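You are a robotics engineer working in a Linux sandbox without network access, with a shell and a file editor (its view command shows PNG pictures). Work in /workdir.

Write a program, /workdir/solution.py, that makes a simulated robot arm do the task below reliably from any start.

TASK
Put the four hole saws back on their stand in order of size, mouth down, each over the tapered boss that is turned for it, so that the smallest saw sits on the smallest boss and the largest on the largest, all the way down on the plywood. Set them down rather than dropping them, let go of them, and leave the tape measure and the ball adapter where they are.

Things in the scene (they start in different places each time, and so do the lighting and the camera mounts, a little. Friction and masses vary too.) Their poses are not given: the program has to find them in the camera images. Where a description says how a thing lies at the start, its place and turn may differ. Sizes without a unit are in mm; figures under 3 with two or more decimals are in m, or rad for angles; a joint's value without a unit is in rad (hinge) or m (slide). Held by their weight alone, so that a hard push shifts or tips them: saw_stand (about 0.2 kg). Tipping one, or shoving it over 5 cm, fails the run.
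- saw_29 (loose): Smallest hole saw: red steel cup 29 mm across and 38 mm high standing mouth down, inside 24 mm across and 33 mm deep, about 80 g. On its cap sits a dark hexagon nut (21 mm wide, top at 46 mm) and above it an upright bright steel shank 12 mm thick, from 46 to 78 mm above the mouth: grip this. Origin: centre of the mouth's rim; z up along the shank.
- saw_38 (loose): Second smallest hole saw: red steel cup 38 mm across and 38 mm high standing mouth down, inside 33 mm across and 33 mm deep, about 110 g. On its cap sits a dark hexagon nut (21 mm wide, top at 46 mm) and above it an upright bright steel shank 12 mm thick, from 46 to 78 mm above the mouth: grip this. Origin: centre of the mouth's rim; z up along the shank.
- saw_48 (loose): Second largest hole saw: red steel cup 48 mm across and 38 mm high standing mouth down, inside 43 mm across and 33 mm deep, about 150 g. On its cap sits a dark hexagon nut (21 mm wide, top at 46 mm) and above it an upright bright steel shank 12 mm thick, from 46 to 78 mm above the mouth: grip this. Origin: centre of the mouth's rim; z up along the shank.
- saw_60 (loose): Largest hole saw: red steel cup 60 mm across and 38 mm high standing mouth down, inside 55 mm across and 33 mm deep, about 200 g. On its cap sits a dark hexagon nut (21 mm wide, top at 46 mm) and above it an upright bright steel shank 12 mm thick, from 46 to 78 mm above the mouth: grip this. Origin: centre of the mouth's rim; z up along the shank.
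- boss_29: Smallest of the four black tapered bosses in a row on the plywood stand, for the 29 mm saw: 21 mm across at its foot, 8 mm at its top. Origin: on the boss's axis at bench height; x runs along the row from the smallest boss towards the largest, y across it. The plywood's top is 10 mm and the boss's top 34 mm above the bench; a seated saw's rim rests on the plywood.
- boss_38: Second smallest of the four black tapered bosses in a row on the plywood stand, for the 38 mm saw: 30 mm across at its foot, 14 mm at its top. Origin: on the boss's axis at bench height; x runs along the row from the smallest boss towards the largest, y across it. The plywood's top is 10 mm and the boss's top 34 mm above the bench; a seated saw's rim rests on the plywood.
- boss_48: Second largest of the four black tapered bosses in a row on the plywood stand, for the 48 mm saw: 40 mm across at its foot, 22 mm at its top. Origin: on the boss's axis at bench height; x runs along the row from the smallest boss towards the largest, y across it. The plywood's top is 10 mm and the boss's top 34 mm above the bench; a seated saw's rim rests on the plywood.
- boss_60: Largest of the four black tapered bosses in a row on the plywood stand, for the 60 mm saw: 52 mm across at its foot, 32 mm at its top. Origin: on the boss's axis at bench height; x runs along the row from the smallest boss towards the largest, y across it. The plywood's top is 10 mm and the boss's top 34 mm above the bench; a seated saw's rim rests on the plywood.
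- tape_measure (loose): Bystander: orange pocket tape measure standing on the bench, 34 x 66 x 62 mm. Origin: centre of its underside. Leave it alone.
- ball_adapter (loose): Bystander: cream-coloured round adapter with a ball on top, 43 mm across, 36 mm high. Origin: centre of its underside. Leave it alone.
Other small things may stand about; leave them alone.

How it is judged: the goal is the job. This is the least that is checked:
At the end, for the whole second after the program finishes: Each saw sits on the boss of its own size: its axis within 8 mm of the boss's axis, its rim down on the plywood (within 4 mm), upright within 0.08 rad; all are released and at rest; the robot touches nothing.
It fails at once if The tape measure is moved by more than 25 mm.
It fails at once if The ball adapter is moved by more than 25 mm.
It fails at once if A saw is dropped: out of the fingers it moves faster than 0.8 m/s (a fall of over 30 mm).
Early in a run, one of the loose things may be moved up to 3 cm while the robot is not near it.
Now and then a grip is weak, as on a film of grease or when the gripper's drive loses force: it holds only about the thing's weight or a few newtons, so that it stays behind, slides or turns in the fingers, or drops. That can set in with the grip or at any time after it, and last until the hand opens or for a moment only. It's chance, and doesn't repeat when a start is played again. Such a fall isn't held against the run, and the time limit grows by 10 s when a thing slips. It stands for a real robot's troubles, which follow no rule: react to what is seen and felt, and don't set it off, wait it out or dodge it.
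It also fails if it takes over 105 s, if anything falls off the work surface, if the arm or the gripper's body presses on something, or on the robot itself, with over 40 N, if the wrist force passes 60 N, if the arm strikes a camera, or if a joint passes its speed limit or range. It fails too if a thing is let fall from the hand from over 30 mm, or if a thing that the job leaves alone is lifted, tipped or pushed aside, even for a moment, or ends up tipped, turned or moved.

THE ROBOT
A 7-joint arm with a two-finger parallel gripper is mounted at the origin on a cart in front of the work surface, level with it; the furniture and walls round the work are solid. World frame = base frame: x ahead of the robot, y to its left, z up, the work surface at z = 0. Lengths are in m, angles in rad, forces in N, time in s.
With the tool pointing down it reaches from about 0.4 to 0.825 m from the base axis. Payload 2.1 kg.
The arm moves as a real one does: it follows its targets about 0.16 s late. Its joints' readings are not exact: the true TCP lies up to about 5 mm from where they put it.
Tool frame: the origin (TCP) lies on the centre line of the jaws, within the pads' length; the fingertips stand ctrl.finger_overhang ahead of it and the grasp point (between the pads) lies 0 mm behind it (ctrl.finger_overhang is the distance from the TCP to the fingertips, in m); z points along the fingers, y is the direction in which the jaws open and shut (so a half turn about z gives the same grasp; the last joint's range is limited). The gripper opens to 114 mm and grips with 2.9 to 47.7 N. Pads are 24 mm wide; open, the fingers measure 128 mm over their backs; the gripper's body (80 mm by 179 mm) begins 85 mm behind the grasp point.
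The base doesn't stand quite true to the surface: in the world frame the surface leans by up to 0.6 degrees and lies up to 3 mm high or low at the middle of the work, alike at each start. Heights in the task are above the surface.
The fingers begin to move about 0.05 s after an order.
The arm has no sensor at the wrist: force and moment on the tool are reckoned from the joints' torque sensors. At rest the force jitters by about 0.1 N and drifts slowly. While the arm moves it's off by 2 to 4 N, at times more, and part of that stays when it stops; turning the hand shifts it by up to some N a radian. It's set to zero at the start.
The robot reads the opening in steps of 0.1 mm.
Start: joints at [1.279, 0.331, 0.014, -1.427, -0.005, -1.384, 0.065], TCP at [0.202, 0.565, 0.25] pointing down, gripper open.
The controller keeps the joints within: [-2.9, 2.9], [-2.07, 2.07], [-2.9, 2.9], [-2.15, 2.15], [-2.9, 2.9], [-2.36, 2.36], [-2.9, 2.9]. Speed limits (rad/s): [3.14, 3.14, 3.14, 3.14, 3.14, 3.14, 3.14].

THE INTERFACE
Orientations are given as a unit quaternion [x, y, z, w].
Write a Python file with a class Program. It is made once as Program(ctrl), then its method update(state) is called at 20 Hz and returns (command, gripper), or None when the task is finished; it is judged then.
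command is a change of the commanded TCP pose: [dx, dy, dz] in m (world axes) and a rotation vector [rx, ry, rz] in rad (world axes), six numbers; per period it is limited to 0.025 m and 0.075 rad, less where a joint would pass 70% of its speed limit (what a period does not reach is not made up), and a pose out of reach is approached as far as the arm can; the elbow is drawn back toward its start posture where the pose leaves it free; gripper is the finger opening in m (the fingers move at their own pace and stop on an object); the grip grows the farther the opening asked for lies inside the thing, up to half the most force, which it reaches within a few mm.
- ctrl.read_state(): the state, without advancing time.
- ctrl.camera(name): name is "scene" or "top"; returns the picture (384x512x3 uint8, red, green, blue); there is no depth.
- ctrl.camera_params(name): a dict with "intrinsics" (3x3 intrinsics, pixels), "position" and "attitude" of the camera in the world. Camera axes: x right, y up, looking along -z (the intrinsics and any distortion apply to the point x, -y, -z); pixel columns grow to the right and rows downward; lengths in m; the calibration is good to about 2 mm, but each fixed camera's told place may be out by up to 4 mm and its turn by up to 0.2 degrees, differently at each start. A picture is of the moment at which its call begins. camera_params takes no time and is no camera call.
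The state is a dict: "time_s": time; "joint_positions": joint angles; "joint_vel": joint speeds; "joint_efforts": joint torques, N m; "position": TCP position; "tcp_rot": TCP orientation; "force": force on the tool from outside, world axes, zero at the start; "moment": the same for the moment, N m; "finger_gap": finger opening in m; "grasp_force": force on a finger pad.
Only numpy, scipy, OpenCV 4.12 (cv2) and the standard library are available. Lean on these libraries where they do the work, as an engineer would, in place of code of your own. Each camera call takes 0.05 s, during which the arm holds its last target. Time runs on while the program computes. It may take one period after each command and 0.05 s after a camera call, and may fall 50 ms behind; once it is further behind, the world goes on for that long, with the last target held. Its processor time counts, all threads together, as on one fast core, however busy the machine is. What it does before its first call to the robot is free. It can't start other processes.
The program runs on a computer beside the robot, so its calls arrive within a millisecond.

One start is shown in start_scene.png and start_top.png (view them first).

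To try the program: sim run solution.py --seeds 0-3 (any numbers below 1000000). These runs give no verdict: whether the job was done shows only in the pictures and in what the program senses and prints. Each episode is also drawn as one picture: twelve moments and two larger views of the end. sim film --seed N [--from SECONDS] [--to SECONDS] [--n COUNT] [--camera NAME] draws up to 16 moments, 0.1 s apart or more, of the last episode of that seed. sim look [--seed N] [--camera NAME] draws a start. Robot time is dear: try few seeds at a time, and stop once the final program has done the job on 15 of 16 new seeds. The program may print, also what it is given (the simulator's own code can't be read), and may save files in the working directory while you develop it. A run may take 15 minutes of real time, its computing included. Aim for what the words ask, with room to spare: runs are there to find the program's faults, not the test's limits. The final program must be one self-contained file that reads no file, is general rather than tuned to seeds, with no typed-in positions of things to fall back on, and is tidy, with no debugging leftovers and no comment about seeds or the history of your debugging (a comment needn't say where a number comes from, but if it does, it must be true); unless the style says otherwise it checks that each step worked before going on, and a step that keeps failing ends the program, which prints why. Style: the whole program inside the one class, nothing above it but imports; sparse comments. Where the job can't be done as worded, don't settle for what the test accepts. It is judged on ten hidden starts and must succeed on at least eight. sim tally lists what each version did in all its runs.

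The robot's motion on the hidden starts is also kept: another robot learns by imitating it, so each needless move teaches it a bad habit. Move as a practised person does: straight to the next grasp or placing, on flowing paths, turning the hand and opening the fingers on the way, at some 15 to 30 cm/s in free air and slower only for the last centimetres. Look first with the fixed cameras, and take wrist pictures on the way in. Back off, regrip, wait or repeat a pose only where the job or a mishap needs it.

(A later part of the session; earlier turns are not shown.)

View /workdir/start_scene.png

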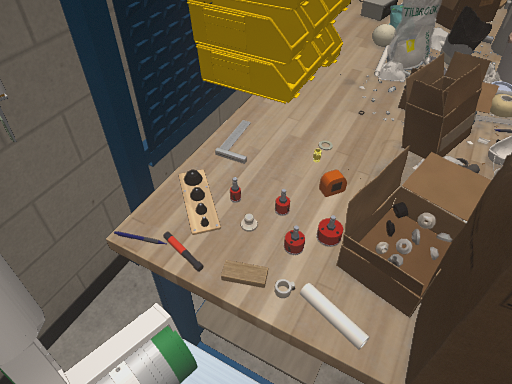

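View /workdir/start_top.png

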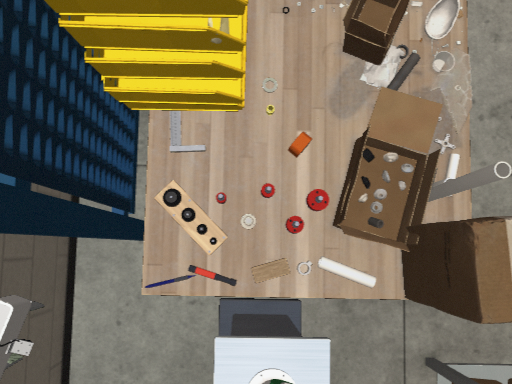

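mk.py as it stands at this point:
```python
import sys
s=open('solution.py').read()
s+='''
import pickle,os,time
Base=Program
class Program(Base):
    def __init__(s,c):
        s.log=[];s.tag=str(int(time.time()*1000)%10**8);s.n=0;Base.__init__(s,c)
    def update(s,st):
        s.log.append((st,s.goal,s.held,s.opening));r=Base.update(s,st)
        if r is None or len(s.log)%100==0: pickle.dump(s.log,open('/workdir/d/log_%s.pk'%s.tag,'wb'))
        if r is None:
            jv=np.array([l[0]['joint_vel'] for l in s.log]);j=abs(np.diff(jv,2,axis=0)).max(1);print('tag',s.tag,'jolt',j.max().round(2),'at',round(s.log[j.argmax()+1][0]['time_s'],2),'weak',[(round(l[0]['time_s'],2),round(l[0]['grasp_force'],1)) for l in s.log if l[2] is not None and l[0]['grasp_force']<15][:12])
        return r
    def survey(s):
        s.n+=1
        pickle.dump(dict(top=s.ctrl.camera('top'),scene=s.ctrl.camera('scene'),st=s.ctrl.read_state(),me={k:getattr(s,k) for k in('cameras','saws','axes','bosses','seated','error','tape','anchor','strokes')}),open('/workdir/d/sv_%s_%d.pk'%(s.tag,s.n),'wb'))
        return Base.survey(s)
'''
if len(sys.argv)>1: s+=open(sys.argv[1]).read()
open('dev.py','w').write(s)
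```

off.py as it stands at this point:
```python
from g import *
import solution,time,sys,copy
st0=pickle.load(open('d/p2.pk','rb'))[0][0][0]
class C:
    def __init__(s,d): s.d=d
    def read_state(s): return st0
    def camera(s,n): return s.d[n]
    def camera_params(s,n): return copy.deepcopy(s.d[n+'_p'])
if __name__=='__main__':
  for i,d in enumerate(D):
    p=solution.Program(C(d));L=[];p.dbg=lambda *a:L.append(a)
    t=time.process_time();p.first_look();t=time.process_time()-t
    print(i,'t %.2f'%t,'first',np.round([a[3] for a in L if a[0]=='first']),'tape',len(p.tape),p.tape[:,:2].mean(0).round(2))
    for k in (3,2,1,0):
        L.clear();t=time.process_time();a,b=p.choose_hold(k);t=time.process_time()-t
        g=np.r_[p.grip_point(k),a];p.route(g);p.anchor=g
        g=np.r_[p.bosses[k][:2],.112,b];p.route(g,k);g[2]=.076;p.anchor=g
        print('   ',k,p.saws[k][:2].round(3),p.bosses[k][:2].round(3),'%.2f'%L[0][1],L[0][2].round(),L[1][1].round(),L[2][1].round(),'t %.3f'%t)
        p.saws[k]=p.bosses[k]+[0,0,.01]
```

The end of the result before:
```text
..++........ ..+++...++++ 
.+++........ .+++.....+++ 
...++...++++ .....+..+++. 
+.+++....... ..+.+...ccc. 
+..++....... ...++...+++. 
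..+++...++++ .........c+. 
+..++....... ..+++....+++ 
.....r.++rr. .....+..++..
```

```bash
cd /workdir; python3 mk.py tip.py; sim run dev.py --seeds 2,7,9 > o.txt;  grep -v -e first -e "stand " o.txt | awk '/^seed/{p=0;print} /peaks/{print} /TEST/{p=1} p'
```

```text
seed 2: ran (57.5 s, 3.7 s of it while the program computed)
  peaks (forces smoothed over 0.04 s; joint_speed as a share of its limit): {'wrist_N': 8.49, 'joint_speed': 0.53}
    21.8 s, saw_38: TEST tip
    22.48 route gap/bow/height [ 34.1   0.  170. ]
    25.27 survey 3 [0.3 0.1 0. ] 1.4 [0.6 0.2 0. ] 3.0
    25.27 survey 2 [0.9 0.1 0. ] 2.8 [0.7 0.3 0. ] 4.4
    25.27 survey 1 [-0.1  0.1  0. ] 62.6 [0.1 0.  0. ] 70.3
    25.27 survey 0 [ 0. -0.  0.] 56.0 [-0.  -0.1  0. ] 63.8
    25.27 fallen 0 [ 21.4 517.  -52.4  31.3  72.4  62.1 -29.9] [ 2.200e+00  5.286e+02  3.300e+01  1.000e-01 -2.200e+00  3.000e-01
      1.000e+02] [ 43.3 325.4 172.   16.6   2.6  99.9  -4.2]
    25.27 fallen 1 [ 17.1 518.6 -53.6  26.2  72.4  67.6 -13.7] [ 40.4 340.6 179.3  17.7 -71.7  69.5   5. ]
    25.27 hold 5.9 [-47.  -23.4  26.3  74.5]
    26.90 route gap/bow/height [ 20.5   0.  120. ]
    28.15 track top 1 [-0.6  0. ] 17.1
    28.60 track scene 1 [ 0.6 -2.4] 17.8
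    30.95 grasp 5.5 2.3
    30.9 s, saw_38: the fingers missed the shank
    31.75 route gap/bow/height [ 20.5   0.  170. ]
    34.40 survey 3 [-0. -0.  0.] 1.3 [0.5 0.1 0. ] 2.9
    34.40 survey 2 [-0. -0.  0.] 2.6 [0.7 0.3 0. ] 4.5
    34.40 survey 0 [-0.5  0.   0. ] 2.4 [0.2 0.1 0. ] 5.5
    34.40 survey 1 [3.5 5.9 0. ] 50.6 [0.2 1.3 0. ] 30.2
    34.40 fallen 1 [ 17.3 518.6 -53.6  26.2  72.4  67.6 -13.7] [ 53.8 326.8 187.1  15.9 -14.8 -53.9  82.9]
    34.40 hold 6.0 [-47.  -23.4  21.8  74.5]
    35.17 route gap/bow/height [ 20.5   0.  120. ]
    36.42 track top 1 [-0.6  0.1] 17.2
    36.82 track scene 1 [ 0.6 -2.3] 17.7
    39.22 grasp 5.5 2.7
    39.2 s, saw_38: the fingers missed the shank
    40.07 route gap/bow/height [ 20.5   0.  170. ]
    42.72 survey 3 [ 0. -0.  0.] 1.4 [0.6 0.2 0. ] 3.1
    42.72 survey 2 [-0. -0.  0.] 2.8 [0.7 0.3 0. ] 4.5
    42.72 survey 0 [-0. -0.  0.] 2.9 [0.2 0.1 0. ] 5.9
    42.72 survey 1 [3.5 5.9 0. ] 50.9 [0.3 1.3 0. ] 30.3
    42.72 fallen 1 [ 17.2 518.6 -53.6  26.2  72.4  67.6 -13.7] [ 53.8 326.7 187.   16.1 -14.6 -54.   82.9]
    42.72 hold 6.0 [-47.  -23.4  21.8  74.5]
    43.45 route gap/bow/height [ 20.5   0.  120. ]
    44.70 track top 1 [-0.6  0. ] 16.9
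    45.10 track scene 1 [ 0.6 -2.3] 17.8
    47.55 grasp 5.5 3.1
    47.5 s, saw_38: the fingers missed the shank
    48.40 route gap/bow/height [ 20.5   0.  170. ]
    51.05 survey 3 [-0.  0.  0.] 1.3 [0.6 0.2 0. ] 3.0
    51.05 survey 2 [-0.  0.  0.] 2.6 [0.7 0.3 0. ] 4.5
    51.05 survey 0 [ 0. -0.  0.] 2.6 [0.2 0.1 0. ] 5.9
    51.05 survey 1 [3.5 5.8 0. ] 51.0 [0.2 1.4 0. ] 30.1
    51.05 fallen 1 [ 17.3 513.  -38.9  21.7  99.8  -2.5  -6.1] [ 53.9 326.7 187.1  16.  -14.5 -54.   82.9]
    51.05 hold 5.0 [-91.5 -41.9 -12.6  51.6]
    51.70 route gap/bow/height [ 24.4   0.  120. ]
    53.10 track top 1 [ 8.2 -5.9] inf
    53.50 track scene 1 [ 0.6 -0.3] 18.7
    56.20 grasp 5.5 1.6
    56.2 s, saw_38: the fingers missed the shank
    stopped: saw_38 keeps failing
    tag 16271556 jolt 0.85 at 28.25 weak [(4.58, 10.9), (4.62, 9.5), (4.67, 9.3), (4.72, 9.3), (4.78, 9.3), (4.83, 9.3), (4.88, 0.0)]
seed 7: ran (55.01 s, 2.01 s of it while the program computed)
  peaks (forces smoothed over 0.04 s; joint_speed as a share of its limit): {'wrist_N': 20.37, 'joint_speed': 0.57}
    24.5 s, saw_29: TEST tip
    25.11 route gap/bow/height [ 66.2   0.  170. ]
    26.71 survey 3 [1.  0.4 0. ] 1.5 [-0.1 -0.1  0. ] 3.7
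    26.71 survey 2 [0.3 0.2 0. ] 2.3 [0.4 0.5 0. ] 5.2
    26.71 survey 1 [-0.8  0.3  0. ] 3.8 [1.  0.4 0. ] 4.9
    26.71 survey 0 [-0.5 -0.3  0. ] 56.3 [ 0.1 -0.1  0. ] 63.2
    26.71 fallen 0 [ 9.300e+00  4.001e+02  7.660e+01  1.910e+01 -3.000e-01  9.860e+01
     -1.660e+01] [ 38.3 318.  172.4  21.   25.2  94.2 -22.3]
    26.71 hold 22.3 [-179.8   30.8 -168.5  -68.8]
    27.32 route gap/bow/height [  8.7   0.  104. ]
    29.93 track scene 0 [ 0.3 -0.4] 15.8
    32.6 s, saw_29: the hand bumped into something
    33.27 route gap/bow/height [  8.1   0.  170. ]
    35.12 survey 3 [-0. -0.  0.] 1.5 [-0.1 -0.1  0. ] 3.6
    35.12 survey 2 [ 0. -0.  0.] 2.3 [0.4 0.5 0. ] 5.2
    35.12 survey 1 [0. 0. 0.] 4.0 [0.9 0.4 0. ] 5.0
    35.12 survey 0 [0.7 7.6 0. ] 60.5 [-7.9  1.1  0. ] 33.5
    35.12 fallen 0 [ 9.500e+00  4.001e+02  7.660e+01  1.910e+01 -3.000e-01  9.860e+01
     -1.650e+01] [ 43.4 322.7 168.9  17.9   5.1  99.6  -7.7]
    35.12 hold 20.7 [-179.8   30.8 -168.4  -68.8]
    35.62 route gap/bow/height [  8.6   0.  104. ]
    36.37 track scene 0 [ 0.3 -0.4] 15.8
    37.6 s, saw_29: the hand bumped into something
    38.37 route gap/bow/height [  8.   0. 170.]
    40.22 survey 3 [ 0. -0.  0.] 1.5 [-0.1 -0.1  0. ] 3.6
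    40.22 survey 2 [0. 0. 0.] 2.2 [0.4 0.5 0. ] 5.1
    40.22 survey 1 [ 0. -0.  0.] 4.1 [1.  0.4 0. ] 5.2
    40.22 survey 0 [0.6 7.5 0. ] 59.3 [-7.9  1.2  0. ] 33.4
    40.22 fallen 0 [ 8.90e+00  4.00e+02  7.65e+01  1.89e+01 -1.00e-01  9.88e+01 -1.57e+01] [ 38.3 318.  172.5  20.8  24.8  94.3 -22.1]
    40.22 hold 19.8 [-179.9   30.3 -168.4  -68.8]
    40.78 route gap/bow/height [  9.5   0.  104. ]
    41.53 track scene 0 [ 0.3 -0.3] 16.3
    43.13 grasp 5.4 0.0
    43.1 s, saw_29: the fingers missed the shank
    43.78 route gap/bow/height [  9.1   0.  170. ]
    45.63 survey 3 [0. 0. 0.] 1.5 [-0.1 -0.1  0. ] 3.5
    45.63 survey 2 [-0. -0.  0.] 2.1 [0.4 0.5 0. ] 5.2
    45.63 survey 1 [-0.  0.  0.] 3.8 [0.9 0.4 0. ] 5.0
    45.63 survey 0 [0.7 7.5 0. ] 59.7 [-7.7  1.3  0. ] 33.7
    45.63 fallen 0 [ 9.20e+00  4.00e+02  7.65e+01  1.89e+01 -1.00e-01  9.88e+01 -1.57e+01] [ 43.7 322.6 169.   17.4   5.4  99.6  -7.3]
    45.63 hold 19.8 [-179.9   30.3 -168.5  -68.8]
    46.11 route gap/bow/height [  9.4   0.  104. ]
    46.86 track scene 0 [ 0.3 -0.3] 15.8
    49.11 grasp 11.2 24.3
    49.21 route gap/bow/height [  8.7   0.  173.5]
    52.66 load [-1.3 -4.2] 5.3 err [ 3.  -2.4 -4.6  2.1] bias [ 3.7 -2.7  1.4]
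    53.46 down 6.4 [-1.5 -0.7  4.6]
    53.66 sits 0 [10.3 -8.1] 34.3
    53.7 s, saw_29: it does not look seated
    stopped: saw_29 keeps failing
    tag 16271557 jolt 1.26 at 42.88 weak [(9.41, 5.4), (9.46, 4.1), (9.51, 3.9), (9.56, 3.9), (9.61, 3.9)]
seed 9: ran (42.71 s, 3.76 s of it while the program computed)
  peaks (forces smoothed over 0.04 s; joint_speed as a share of its limit): {'wrist_N': 26.04, 'joint_speed': 0.76}
    20.6 s, saw_38: TEST tip
    21.74 route gap/bow/height [ 53.1   0.  170. ]
    24.09 survey 3 [-0.4  0.2  0. ] 2.1 [0.4 0.6 0. ] 2.6
    24.09 survey 2 [0.5 0.2 0. ] 3.5 [0.4 0.4 0. ] 4.2
    24.09 survey 1 [-0.2  0.1  0. ] 59.3 [1.3 5.8 0. ] 53.4
    24.09 survey 0 [-0.  0.  0.] 2.0 [0.7 0.5 0. ] 5.4
    24.09 fallen 1 [ 7.000e-01  4.279e+02  2.800e+01 -0.000e+00  3.000e-01 -7.000e-01
      1.000e+02] [ 40.9 340.6 178.3  17.2 -70.5  70.5   7.9]
    24.09 hold 0.4 [-122.7   -6.9 -122.7   -6.9]
    24.68 route gap/bow/height [ 53.1   0.  110. ]
    25.88 track scene 1 [ 0.3 -0.3] 3.3
    26.88 grasp 11.3 23.8
    26.93 load [-0.2 -0.9] 3.5 err [ 5.  -0.3  1.1  0. ] bias [178.2  60.9  77.4]
    26.93 track top 0 [ 0.1 -0.4] 24.9
    26.93 track scene 0 [39.6 63.8] inf
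    26.98 route gap/bow/height [ 81.7   0.  132.1]
    28.68 load [1.7 0.9] 3.4 err [ 5.3 -0.1  1.2 -1.3] bias [175.6  60.8  78.7]
    29.57 down 0.0 [ 0.  -1.8  8.2]
    29.62 track top 0 [0. 0.] 2.1
    29.77 sits 1 [2.2 0.9] 6.0
    29.77 hold 0.0 [-122.7    0.  -122.7    0. ]
    29.82 route gap/bow/height [ 79.7   0.  120. ]
    30.98 track scene 0 [0.6 0.5] 5.6
    31.98 grasp 11.3 23.8
    32.02 load [-0.2 -0.7] 6.0 err [ 5.  -0.4  0.4  0. ] bias [177.3  61.7  77.1]
    34.4 s, saw_29: TEST tip
    35.02 route gap/bow/height [ 52.9   0.  170. ]
    37.58 survey 3 [-2.6 -1.7  0. ] 2.0 [0.4 0.6 0. ] 2.9
    37.58 survey 2 [-1.5 -1.   0. ] 3.6 [0.4 0.4 0. ] 4.0
    37.58 survey 0 [0.4 0.4 0. ] 56.1 [ 0.1 -0.5  0. ] 73.1
    37.58 survey 1 [-0.4 -0.3  0. ] 4.3 [0.8 0.5 0. ] 5.4
    37.58 fallen 0 [  3.9 545.6  18.5  14.  -85.   52.7  -0.6] [ 41.7 324.7 173.9  21.1   7.4  97.1 -22.6]
    37.58 hold 1003.2 [-121.8   38.8 -168.5  -51.6]
    37.6 s, saw_29: no hold on it is clear and within reach
    38.58 survey 3 [0. 0. 0.] 2.1 [0.4 0.6 0. ] 2.9
    38.58 survey 2 [0. 0. 0.] 3.6 [0.3 0.4 0. ] 4.5
    38.58 survey 1 [-0.  -0.1  0. ] 4.4 [0.8 0.5 0. ] 5.5
    38.58 survey 0 [-7.5  4.   0. ] 41.3 [-16.4   0.2   0. ] 20.7
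    38.58 fallen 0 [  4.  545.6  18.4  14.  -84.9  52.8  -0.6] [ 43.  325.8 172.9  18.1   3.4  99.4 -10.4]
    38.58 hold 1003.2 [-121.9   38.8 -168.5  -51.6]
    38.6 s, saw_29: no hold on it is clear and within reach
    39.54 survey 3 [-0. -0.  0.] 2.0 [0.4 0.6 0. ] 2.8
    39.54 survey 2 [-0.  -0.1  0. ] 3.5 [0.4 0.4 0. ] 4.5
    39.54 survey 1 [0. 0. 0.] 4.5 [0.8 0.5 0. ] 5.4
    39.54 survey 0 [-7.5  3.7  0. ] 41.2 [-15.5   0.2   0. ] 19.6
    39.54 fallen 0 [  4.  545.6  18.4  14.3 -84.8  53.   -1.5] [ 41.5 324.7 173.9  21.1   7.4  97.1 -22.6]
    39.54 hold 1003.2 [-122.    39.3 -168.5  -51.6]
    39.5 s, saw_29: no hold on it is clear and within reach
    40.46 survey 3 [ 0. -0.  0.] 2.0 [0.4 0.6 0. ] 2.7
    40.46 survey 2 [0.  0.1 0. ] 3.5 [0.3 0.4 0. ] 4.2
    40.46 survey 1 [-0.1  0.   0. ] 4.3 [0.8 0.5 0. ] 5.3
    40.46 survey 0 [-7.   3.4  0. ] 41.7 [-16.    0.5   0. ] 19.6
    40.46 fallen 0 [  3.9 545.6  18.4  14.3 -84.9  52.8  -1.4] [ 41.4 324.8 173.9  21.1   7.2  97.1 -22.7]
    40.46 hold 1003.2 [-121.9   39.2 -168.5  -51.6]
    40.5 s, saw_29: no hold on it is clear and within reach
    stopped: saw_29 keeps failing
    tag 16271548 jolt 1.05 at 20.09 weak [(4.94, 8.1), (4.99, 7.4), (5.04, 7.3), (5.09, 7.3), (5.14, 7.3), (5.19, 7.3)]
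seed 2 drawn, picture: /workdir/pics/film_33_2.png
seed 7 drawn, picture: /workdir/pics/film_33_7.png
seed 9 drawn, picture: /workdir/pics/film_33_9.png
```

```bash
cd /workdir; cat > sv.py <<'E'
from off import *
def load(f):
    d=pickle.load(open(f,'rb'));d.update(top_p=d['me']['cameras']['top'],scene_p=d['me']['cameras']['scene'])
    c=C(d);c.read_state=lambda:d['st'];p=solution.Program(c);p.__dict__.update(copy.deepcopy(d['me']));return d,p
if __name__=='__main__':
  rows=[]
  for f in sys.argv[1:]:
    f,k=f.split(':');k=int(k);d,p=load('d/sv_%s.pk'%f);t=time.process_time();print(p.survey(),time.process_time()-t);row=[]
    for n in('top','scene'):
        v=p.look(n);u=p.project(v,p.saws[k]+.03*p.axes[k]).astype(int)
        c=lambda im:cv2.resize(im[u[1]-25:u[1]+25,u[0]-25:u[0]+25],None,fx=8,fy=8,interpolation=0)
        b=c((np.dstack([v.red]*3)*255).astype(np.uint8));a=c(d[n][...,::-1].copy())
        for part in p.saw_parts(k,p.axes[k]): cv2.polylines(b,[cv2.convexHull(((p.project(v,part+p.saws[k])-u+25.5)*8).astype(np.int32))],True,(0,200,0))
        row+=[a,b]
    rows.append(np.hstack(row))
  cv2.imwrite('z.png',np.vstack(rows))
E
OMP_NUM_THREADS=1 python3 sv.py 16271556_1:1 16271557_1:0 16271548_2:0 | grep -v survey; python3 - <<'E'
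import pickle,numpy as np
np.set_printoptions(precision=2,suppress=True,linewidth=200)
for st,g,h,o in pickle.load(open('/workdir/d/log_16271548.pk','rb'))[::4]:
    if 16.5<st['time_s']<25: print('%.2f'%st['time_s'],st['position'],g,st['joint_positions'],st['force'])
E
```

View /workdir/z.png

View /workdir/pics/film_33_7.png

```text
25.23 stand 2 -0j -0.0 0.0
25.23 fallen 0 [ 21.6 517.  -52.4  31.1  72.5  62.2 -29.5] [ 2.100e+00  5.287e+02  3.300e+01  2.000e-01 -2.300e+00  3.000e-01
  1.000e+02] [ 43.5 323.9 171.8  18.3   5.2  99.6  -7. ]
25.23 fallen 1 [ 17.1 513.  -39.   21.9  99.7  -2.3  -7.2] [ 41.1 340.1 177.7  19.6 -70.6  70.7   2.8]
True 2.0155031919999997
26.66 stand 2 -0j 0.0 0.4
26.66 fallen 0 [ 9.500e+00  4.001e+02  7.650e+01  1.890e+01 -3.000e-01  9.870e+01
 -1.610e+01] [ 38.2 318.2 172.4  20.9  25.   94.2 -22.4]
True 1.098075788
37.52 stand 2 (-0-0j) 0.0 0.5
37.52 fallen 0 [  4.  545.6  18.5  14.1 -85.   52.7  -0.9] [ 40.3 326.1 174.   20.2   2.6  97.8 -20.7]
True 1.2595546089999998
16.64 [0.5  0.16 0.12] [ 0.43  0.    0.07 -2.14  0.  ] [ 0.43  0.28 -0.06 -1.81  0.01 -1.06  0.94] [-3.85 -1.19 -0.51]
16.84 [0.48 0.11 0.12] [ 0.43  0.    0.07 -2.14  0.  ] [ 0.39  0.22 -0.09 -1.88  0.02 -1.04  0.86] [-3.54 -2.3  -1.17]
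17.04 [0.45 0.06 0.12] [ 0.43  0.    0.07 -2.14  0.  ] [ 0.34  0.17 -0.13 -1.94  0.02 -1.03  0.76] [-4.44 -0.99 -2.35]
17.29 [0.43 0.02 0.12] [ 0.43  0.    0.07 -2.14  0.  ] [ 0.29  0.14 -0.17 -1.99  0.02 -1.02  0.68] [-3.02 -2.29 -0.2 ]
17.49 [0.43 0.01 0.1 ] [ 0.43  0.    0.07 -2.14  0.  ] [ 0.27  0.15 -0.18 -2.03  0.03 -0.97  0.65] [-3.71 -2.2   0.79]
17.69 [0.43 0.01 0.08] [ 0.43  0.    0.07 -2.14  0.  ] [ 0.27  0.18 -0.18 -2.05  0.04 -0.91  0.64] [-2.99 -1.51  0.12]
17.89 [0.43 0.   0.07] [ 0.43  0.    0.07 -2.14  0.  ] [ 0.27  0.2  -0.19 -2.07  0.04 -0.89  0.63] [-4.15 -1.73 -1.58]
18.09 [0.43 0.   0.06] [ 0.43  0.    0.07 -2.14  0.  ] [ 0.27  0.2  -0.19 -2.07  0.04 -0.88  0.63] [-4.36 -0.56 -0.32]
18.39 [0.43 0.   0.06] [ 0.39  0.03  0.07 -2.14  0.62] [ 0.27  0.2  -0.19 -2.07  0.04 -0.88  0.64] [-3.92 -1.04  1.4 ]
18.59 [0.42 0.   0.07] [ 0.39  0.03  0.07 -2.14  0.62] [ 0.31  0.17 -0.2  -2.1  -0.   -0.84  0.69] [-2.16 -0.87 -2.95]
18.79 [0.42 0.01 0.07] [ 0.39  0.03  0.07 -2.14  0.62] [ 0.54  0.16 -0.38 -2.14 -0.04 -0.78  0.78] [-3.52 -0.56 -0.78]
18.99 [0.41 0.01 0.07] [ 0.39  0.03  0.07 -2.14  0.62] [ 0.95  0.23 -0.76 -2.15  0.04 -0.7   0.76] [-4.23 -2.84 16.66]
19.19 [0.41 0.01 0.06] [ 0.39  0.03  0.07 -2.14  0.62] [ 1.27  0.46 -1.14 -2.13  0.38 -0.67  0.51] [-1.05  1.19 23.99]
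19.39 [0.4  0.   0.07] [ 0.39  0.03  0.07 -2.14  0.62] [ 1.36  0.78 -1.39 -2.13  0.82 -0.8   0.16] [-1.71 -0.37 18.69]
19.59 [ 0.38 -0.01  0.07] [ 0.39  0.03  0.07 -2.14  0.62] [ 1.31  1.17 -1.61 -2.14  1.18 -1.09 -0.14] [-2.69  0.36 21.28]
19.79 [ 0.38 -0.    0.07] [ 0.39  0.03  0.07 -2.14  0.62] [ 1.29  1.31 -1.68 -2.14  1.28 -1.19 -0.21] [-4.54 -2.59 16.  ]
19.99 [0.39 0.01 0.07] [ 0.39  0.03  0.07 -2.14  0.62] [ 1.33  1.33 -1.68 -2.14  1.29 -1.2  -0.16] [-4.57 -4.08 13.03]
20.19 [0.4  0.04 0.06] [ 0.39  0.03  0.07 -2.14  0.62] [ 1.4   1.35 -1.68 -2.15  1.33 -1.15 -0.12] [-4.95 -0.49 -3.06]
20.39 [0.42 0.04 0.07] [ 0.39  0.03  0.07 -2.14  0.62] [ 1.45  1.36 -1.68 -2.15  1.34 -1.07 -0.1 ] [-5.14 -1.76 -1.32]
20.59 [0.43 0.04 0.08] [ 0.39  0.03  0.07 -2.14  0.62] [ 1.48  1.37 -1.68 -2.15  1.35 -1.02 -0.09] [-4.22 -0.29 -1.08]
20.79 [0.43 0.04 0.09] [ 0.39  0.03  0.12 -2.14  0.62] [ 1.5   1.38 -1.69 -2.15  1.35 -1.   -0.07] [-3.8  -1.73 -2.18]
20.99 [0.43 0.04 0.12] [ 0.39  0.03  0.12 -2.14  0.62] [ 1.52  1.37 -1.75 -2.15  1.3  -1.02 -0.07] [-3.05 -2.28 -2.47]
21.19 [0.42 0.04 0.14] [ 0.39  0.03  0.12 -2.14  0.62] [ 1.54  1.34 -1.81 -2.15  1.26 -1.05 -0.07] [-2.96 -1.75 -3.31]
21.39 [0.41 0.04 0.15] [ 0.39  0.03  0.12 -2.14  0.62] [ 1.54  1.33 -1.84 -2.15  1.24 -1.06 -0.08] [-2.93 -0.63 -0.28]
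21.59 [0.42 0.04 0.15] [ 0.39  0.03  0.12 -2.14  0.62] [ 1.54  1.33 -1.81 -2.15  1.26 -1.05 -0.08] [-3.03 -1.24 -0.08]
21.79 [0.42 0.04 0.14] [ 0.3   0.25  0.17 -2.14  0.  ] [ 1.53  1.34 -1.79 -2.15  1.27 -1.04 -0.07] [-3.51 -1.22 -1.53]
21.99 [0.42 0.04 0.14] [ 0.3   0.25  0.17 -2.14  0.  ] [ 1.53  1.34 -1.8  -2.15  1.26 -1.04 -0.08] [-2.76 -1.3  -3.01]
22.19 [0.41 0.03 0.17] [ 0.3   0.25  0.17 -2.14  0.  ] [ 1.54  1.31 -1.87 -2.15  1.21 -1.08 -0.09] [-4.28  0.19 -1.7 ]
22.39 [0.4  0.03 0.19] [ 0.3   0.25  0.17 -2.14  0.  ] [ 1.5   1.23 -1.9  -2.09  1.13 -1.18 -0.1 ] [-3.14  0.91 -3.09]
22.59 [0.39 0.03 0.19] [ 0.3   0.25  0.17 -2.14  0.  ] [ 1.37  1.1  -1.84 -1.99  1.04 -1.31 -0.12] [-2.49 -1.33 -1.18]
22.79 [0.39 0.03 0.18] [ 0.3   0.25  0.17 -2.14  0.  ] [ 1.23  0.98 -1.72 -1.89  0.95 -1.42 -0.1 ] [-3.38 -3.13 -0.62]
22.99 [0.39 0.04 0.17] [ 0.3   0.25  0.17 -2.14  0.  ] [ 1.22  0.9  -1.63 -1.86  0.88 -1.44 -0.03] [-3.75 -1.79 -0.58]
23.19 [0.38 0.07 0.17] [ 0.3   0.25  0.17 -2.14  0.  ] [ 1.33  0.87 -1.62 -1.87  0.86 -1.42  0.08] [-2.96 -2.23 -0.73]
23.39 [0.36 0.12 0.17] [ 0.3   0.25  0.17 -2.14  0.  ] [ 1.47  0.86 -1.62 -1.89  0.86 -1.42  0.21] [-3.64 -1.76 -2.32]
23.59 [0.33 0.17 0.17] [ 0.3   0.25  0.17 -2.14  0.  ] [ 1.61  0.86 -1.62 -1.89  0.86 -1.42  0.35] [-3.21 -2.14 -1.6 ]
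23.79 [0.32 0.21 0.17] [ 0.3   0.25  0.17 -2.14  0.  ] [ 1.72  0.85 -1.6  -1.88  0.86 -1.42  0.47] [-4.77 -2.49 -1.71]
24.73 [0.3  0.25 0.17] [ 0.42  0.03  0.07 -2.14 -0.12] [ 1.81  0.8  -1.55 -1.86  0.81 -1.39  0.61] [-1.95 -2.07 -0.47]
24.93 [0.3  0.25 0.17] [ 0.42  0.03  0.07 -2.14 -0.12] [ 1.81  0.76 -1.53 -1.86  0.78 -1.36  0.63] [-5.56 -0.8  -1.53]
```

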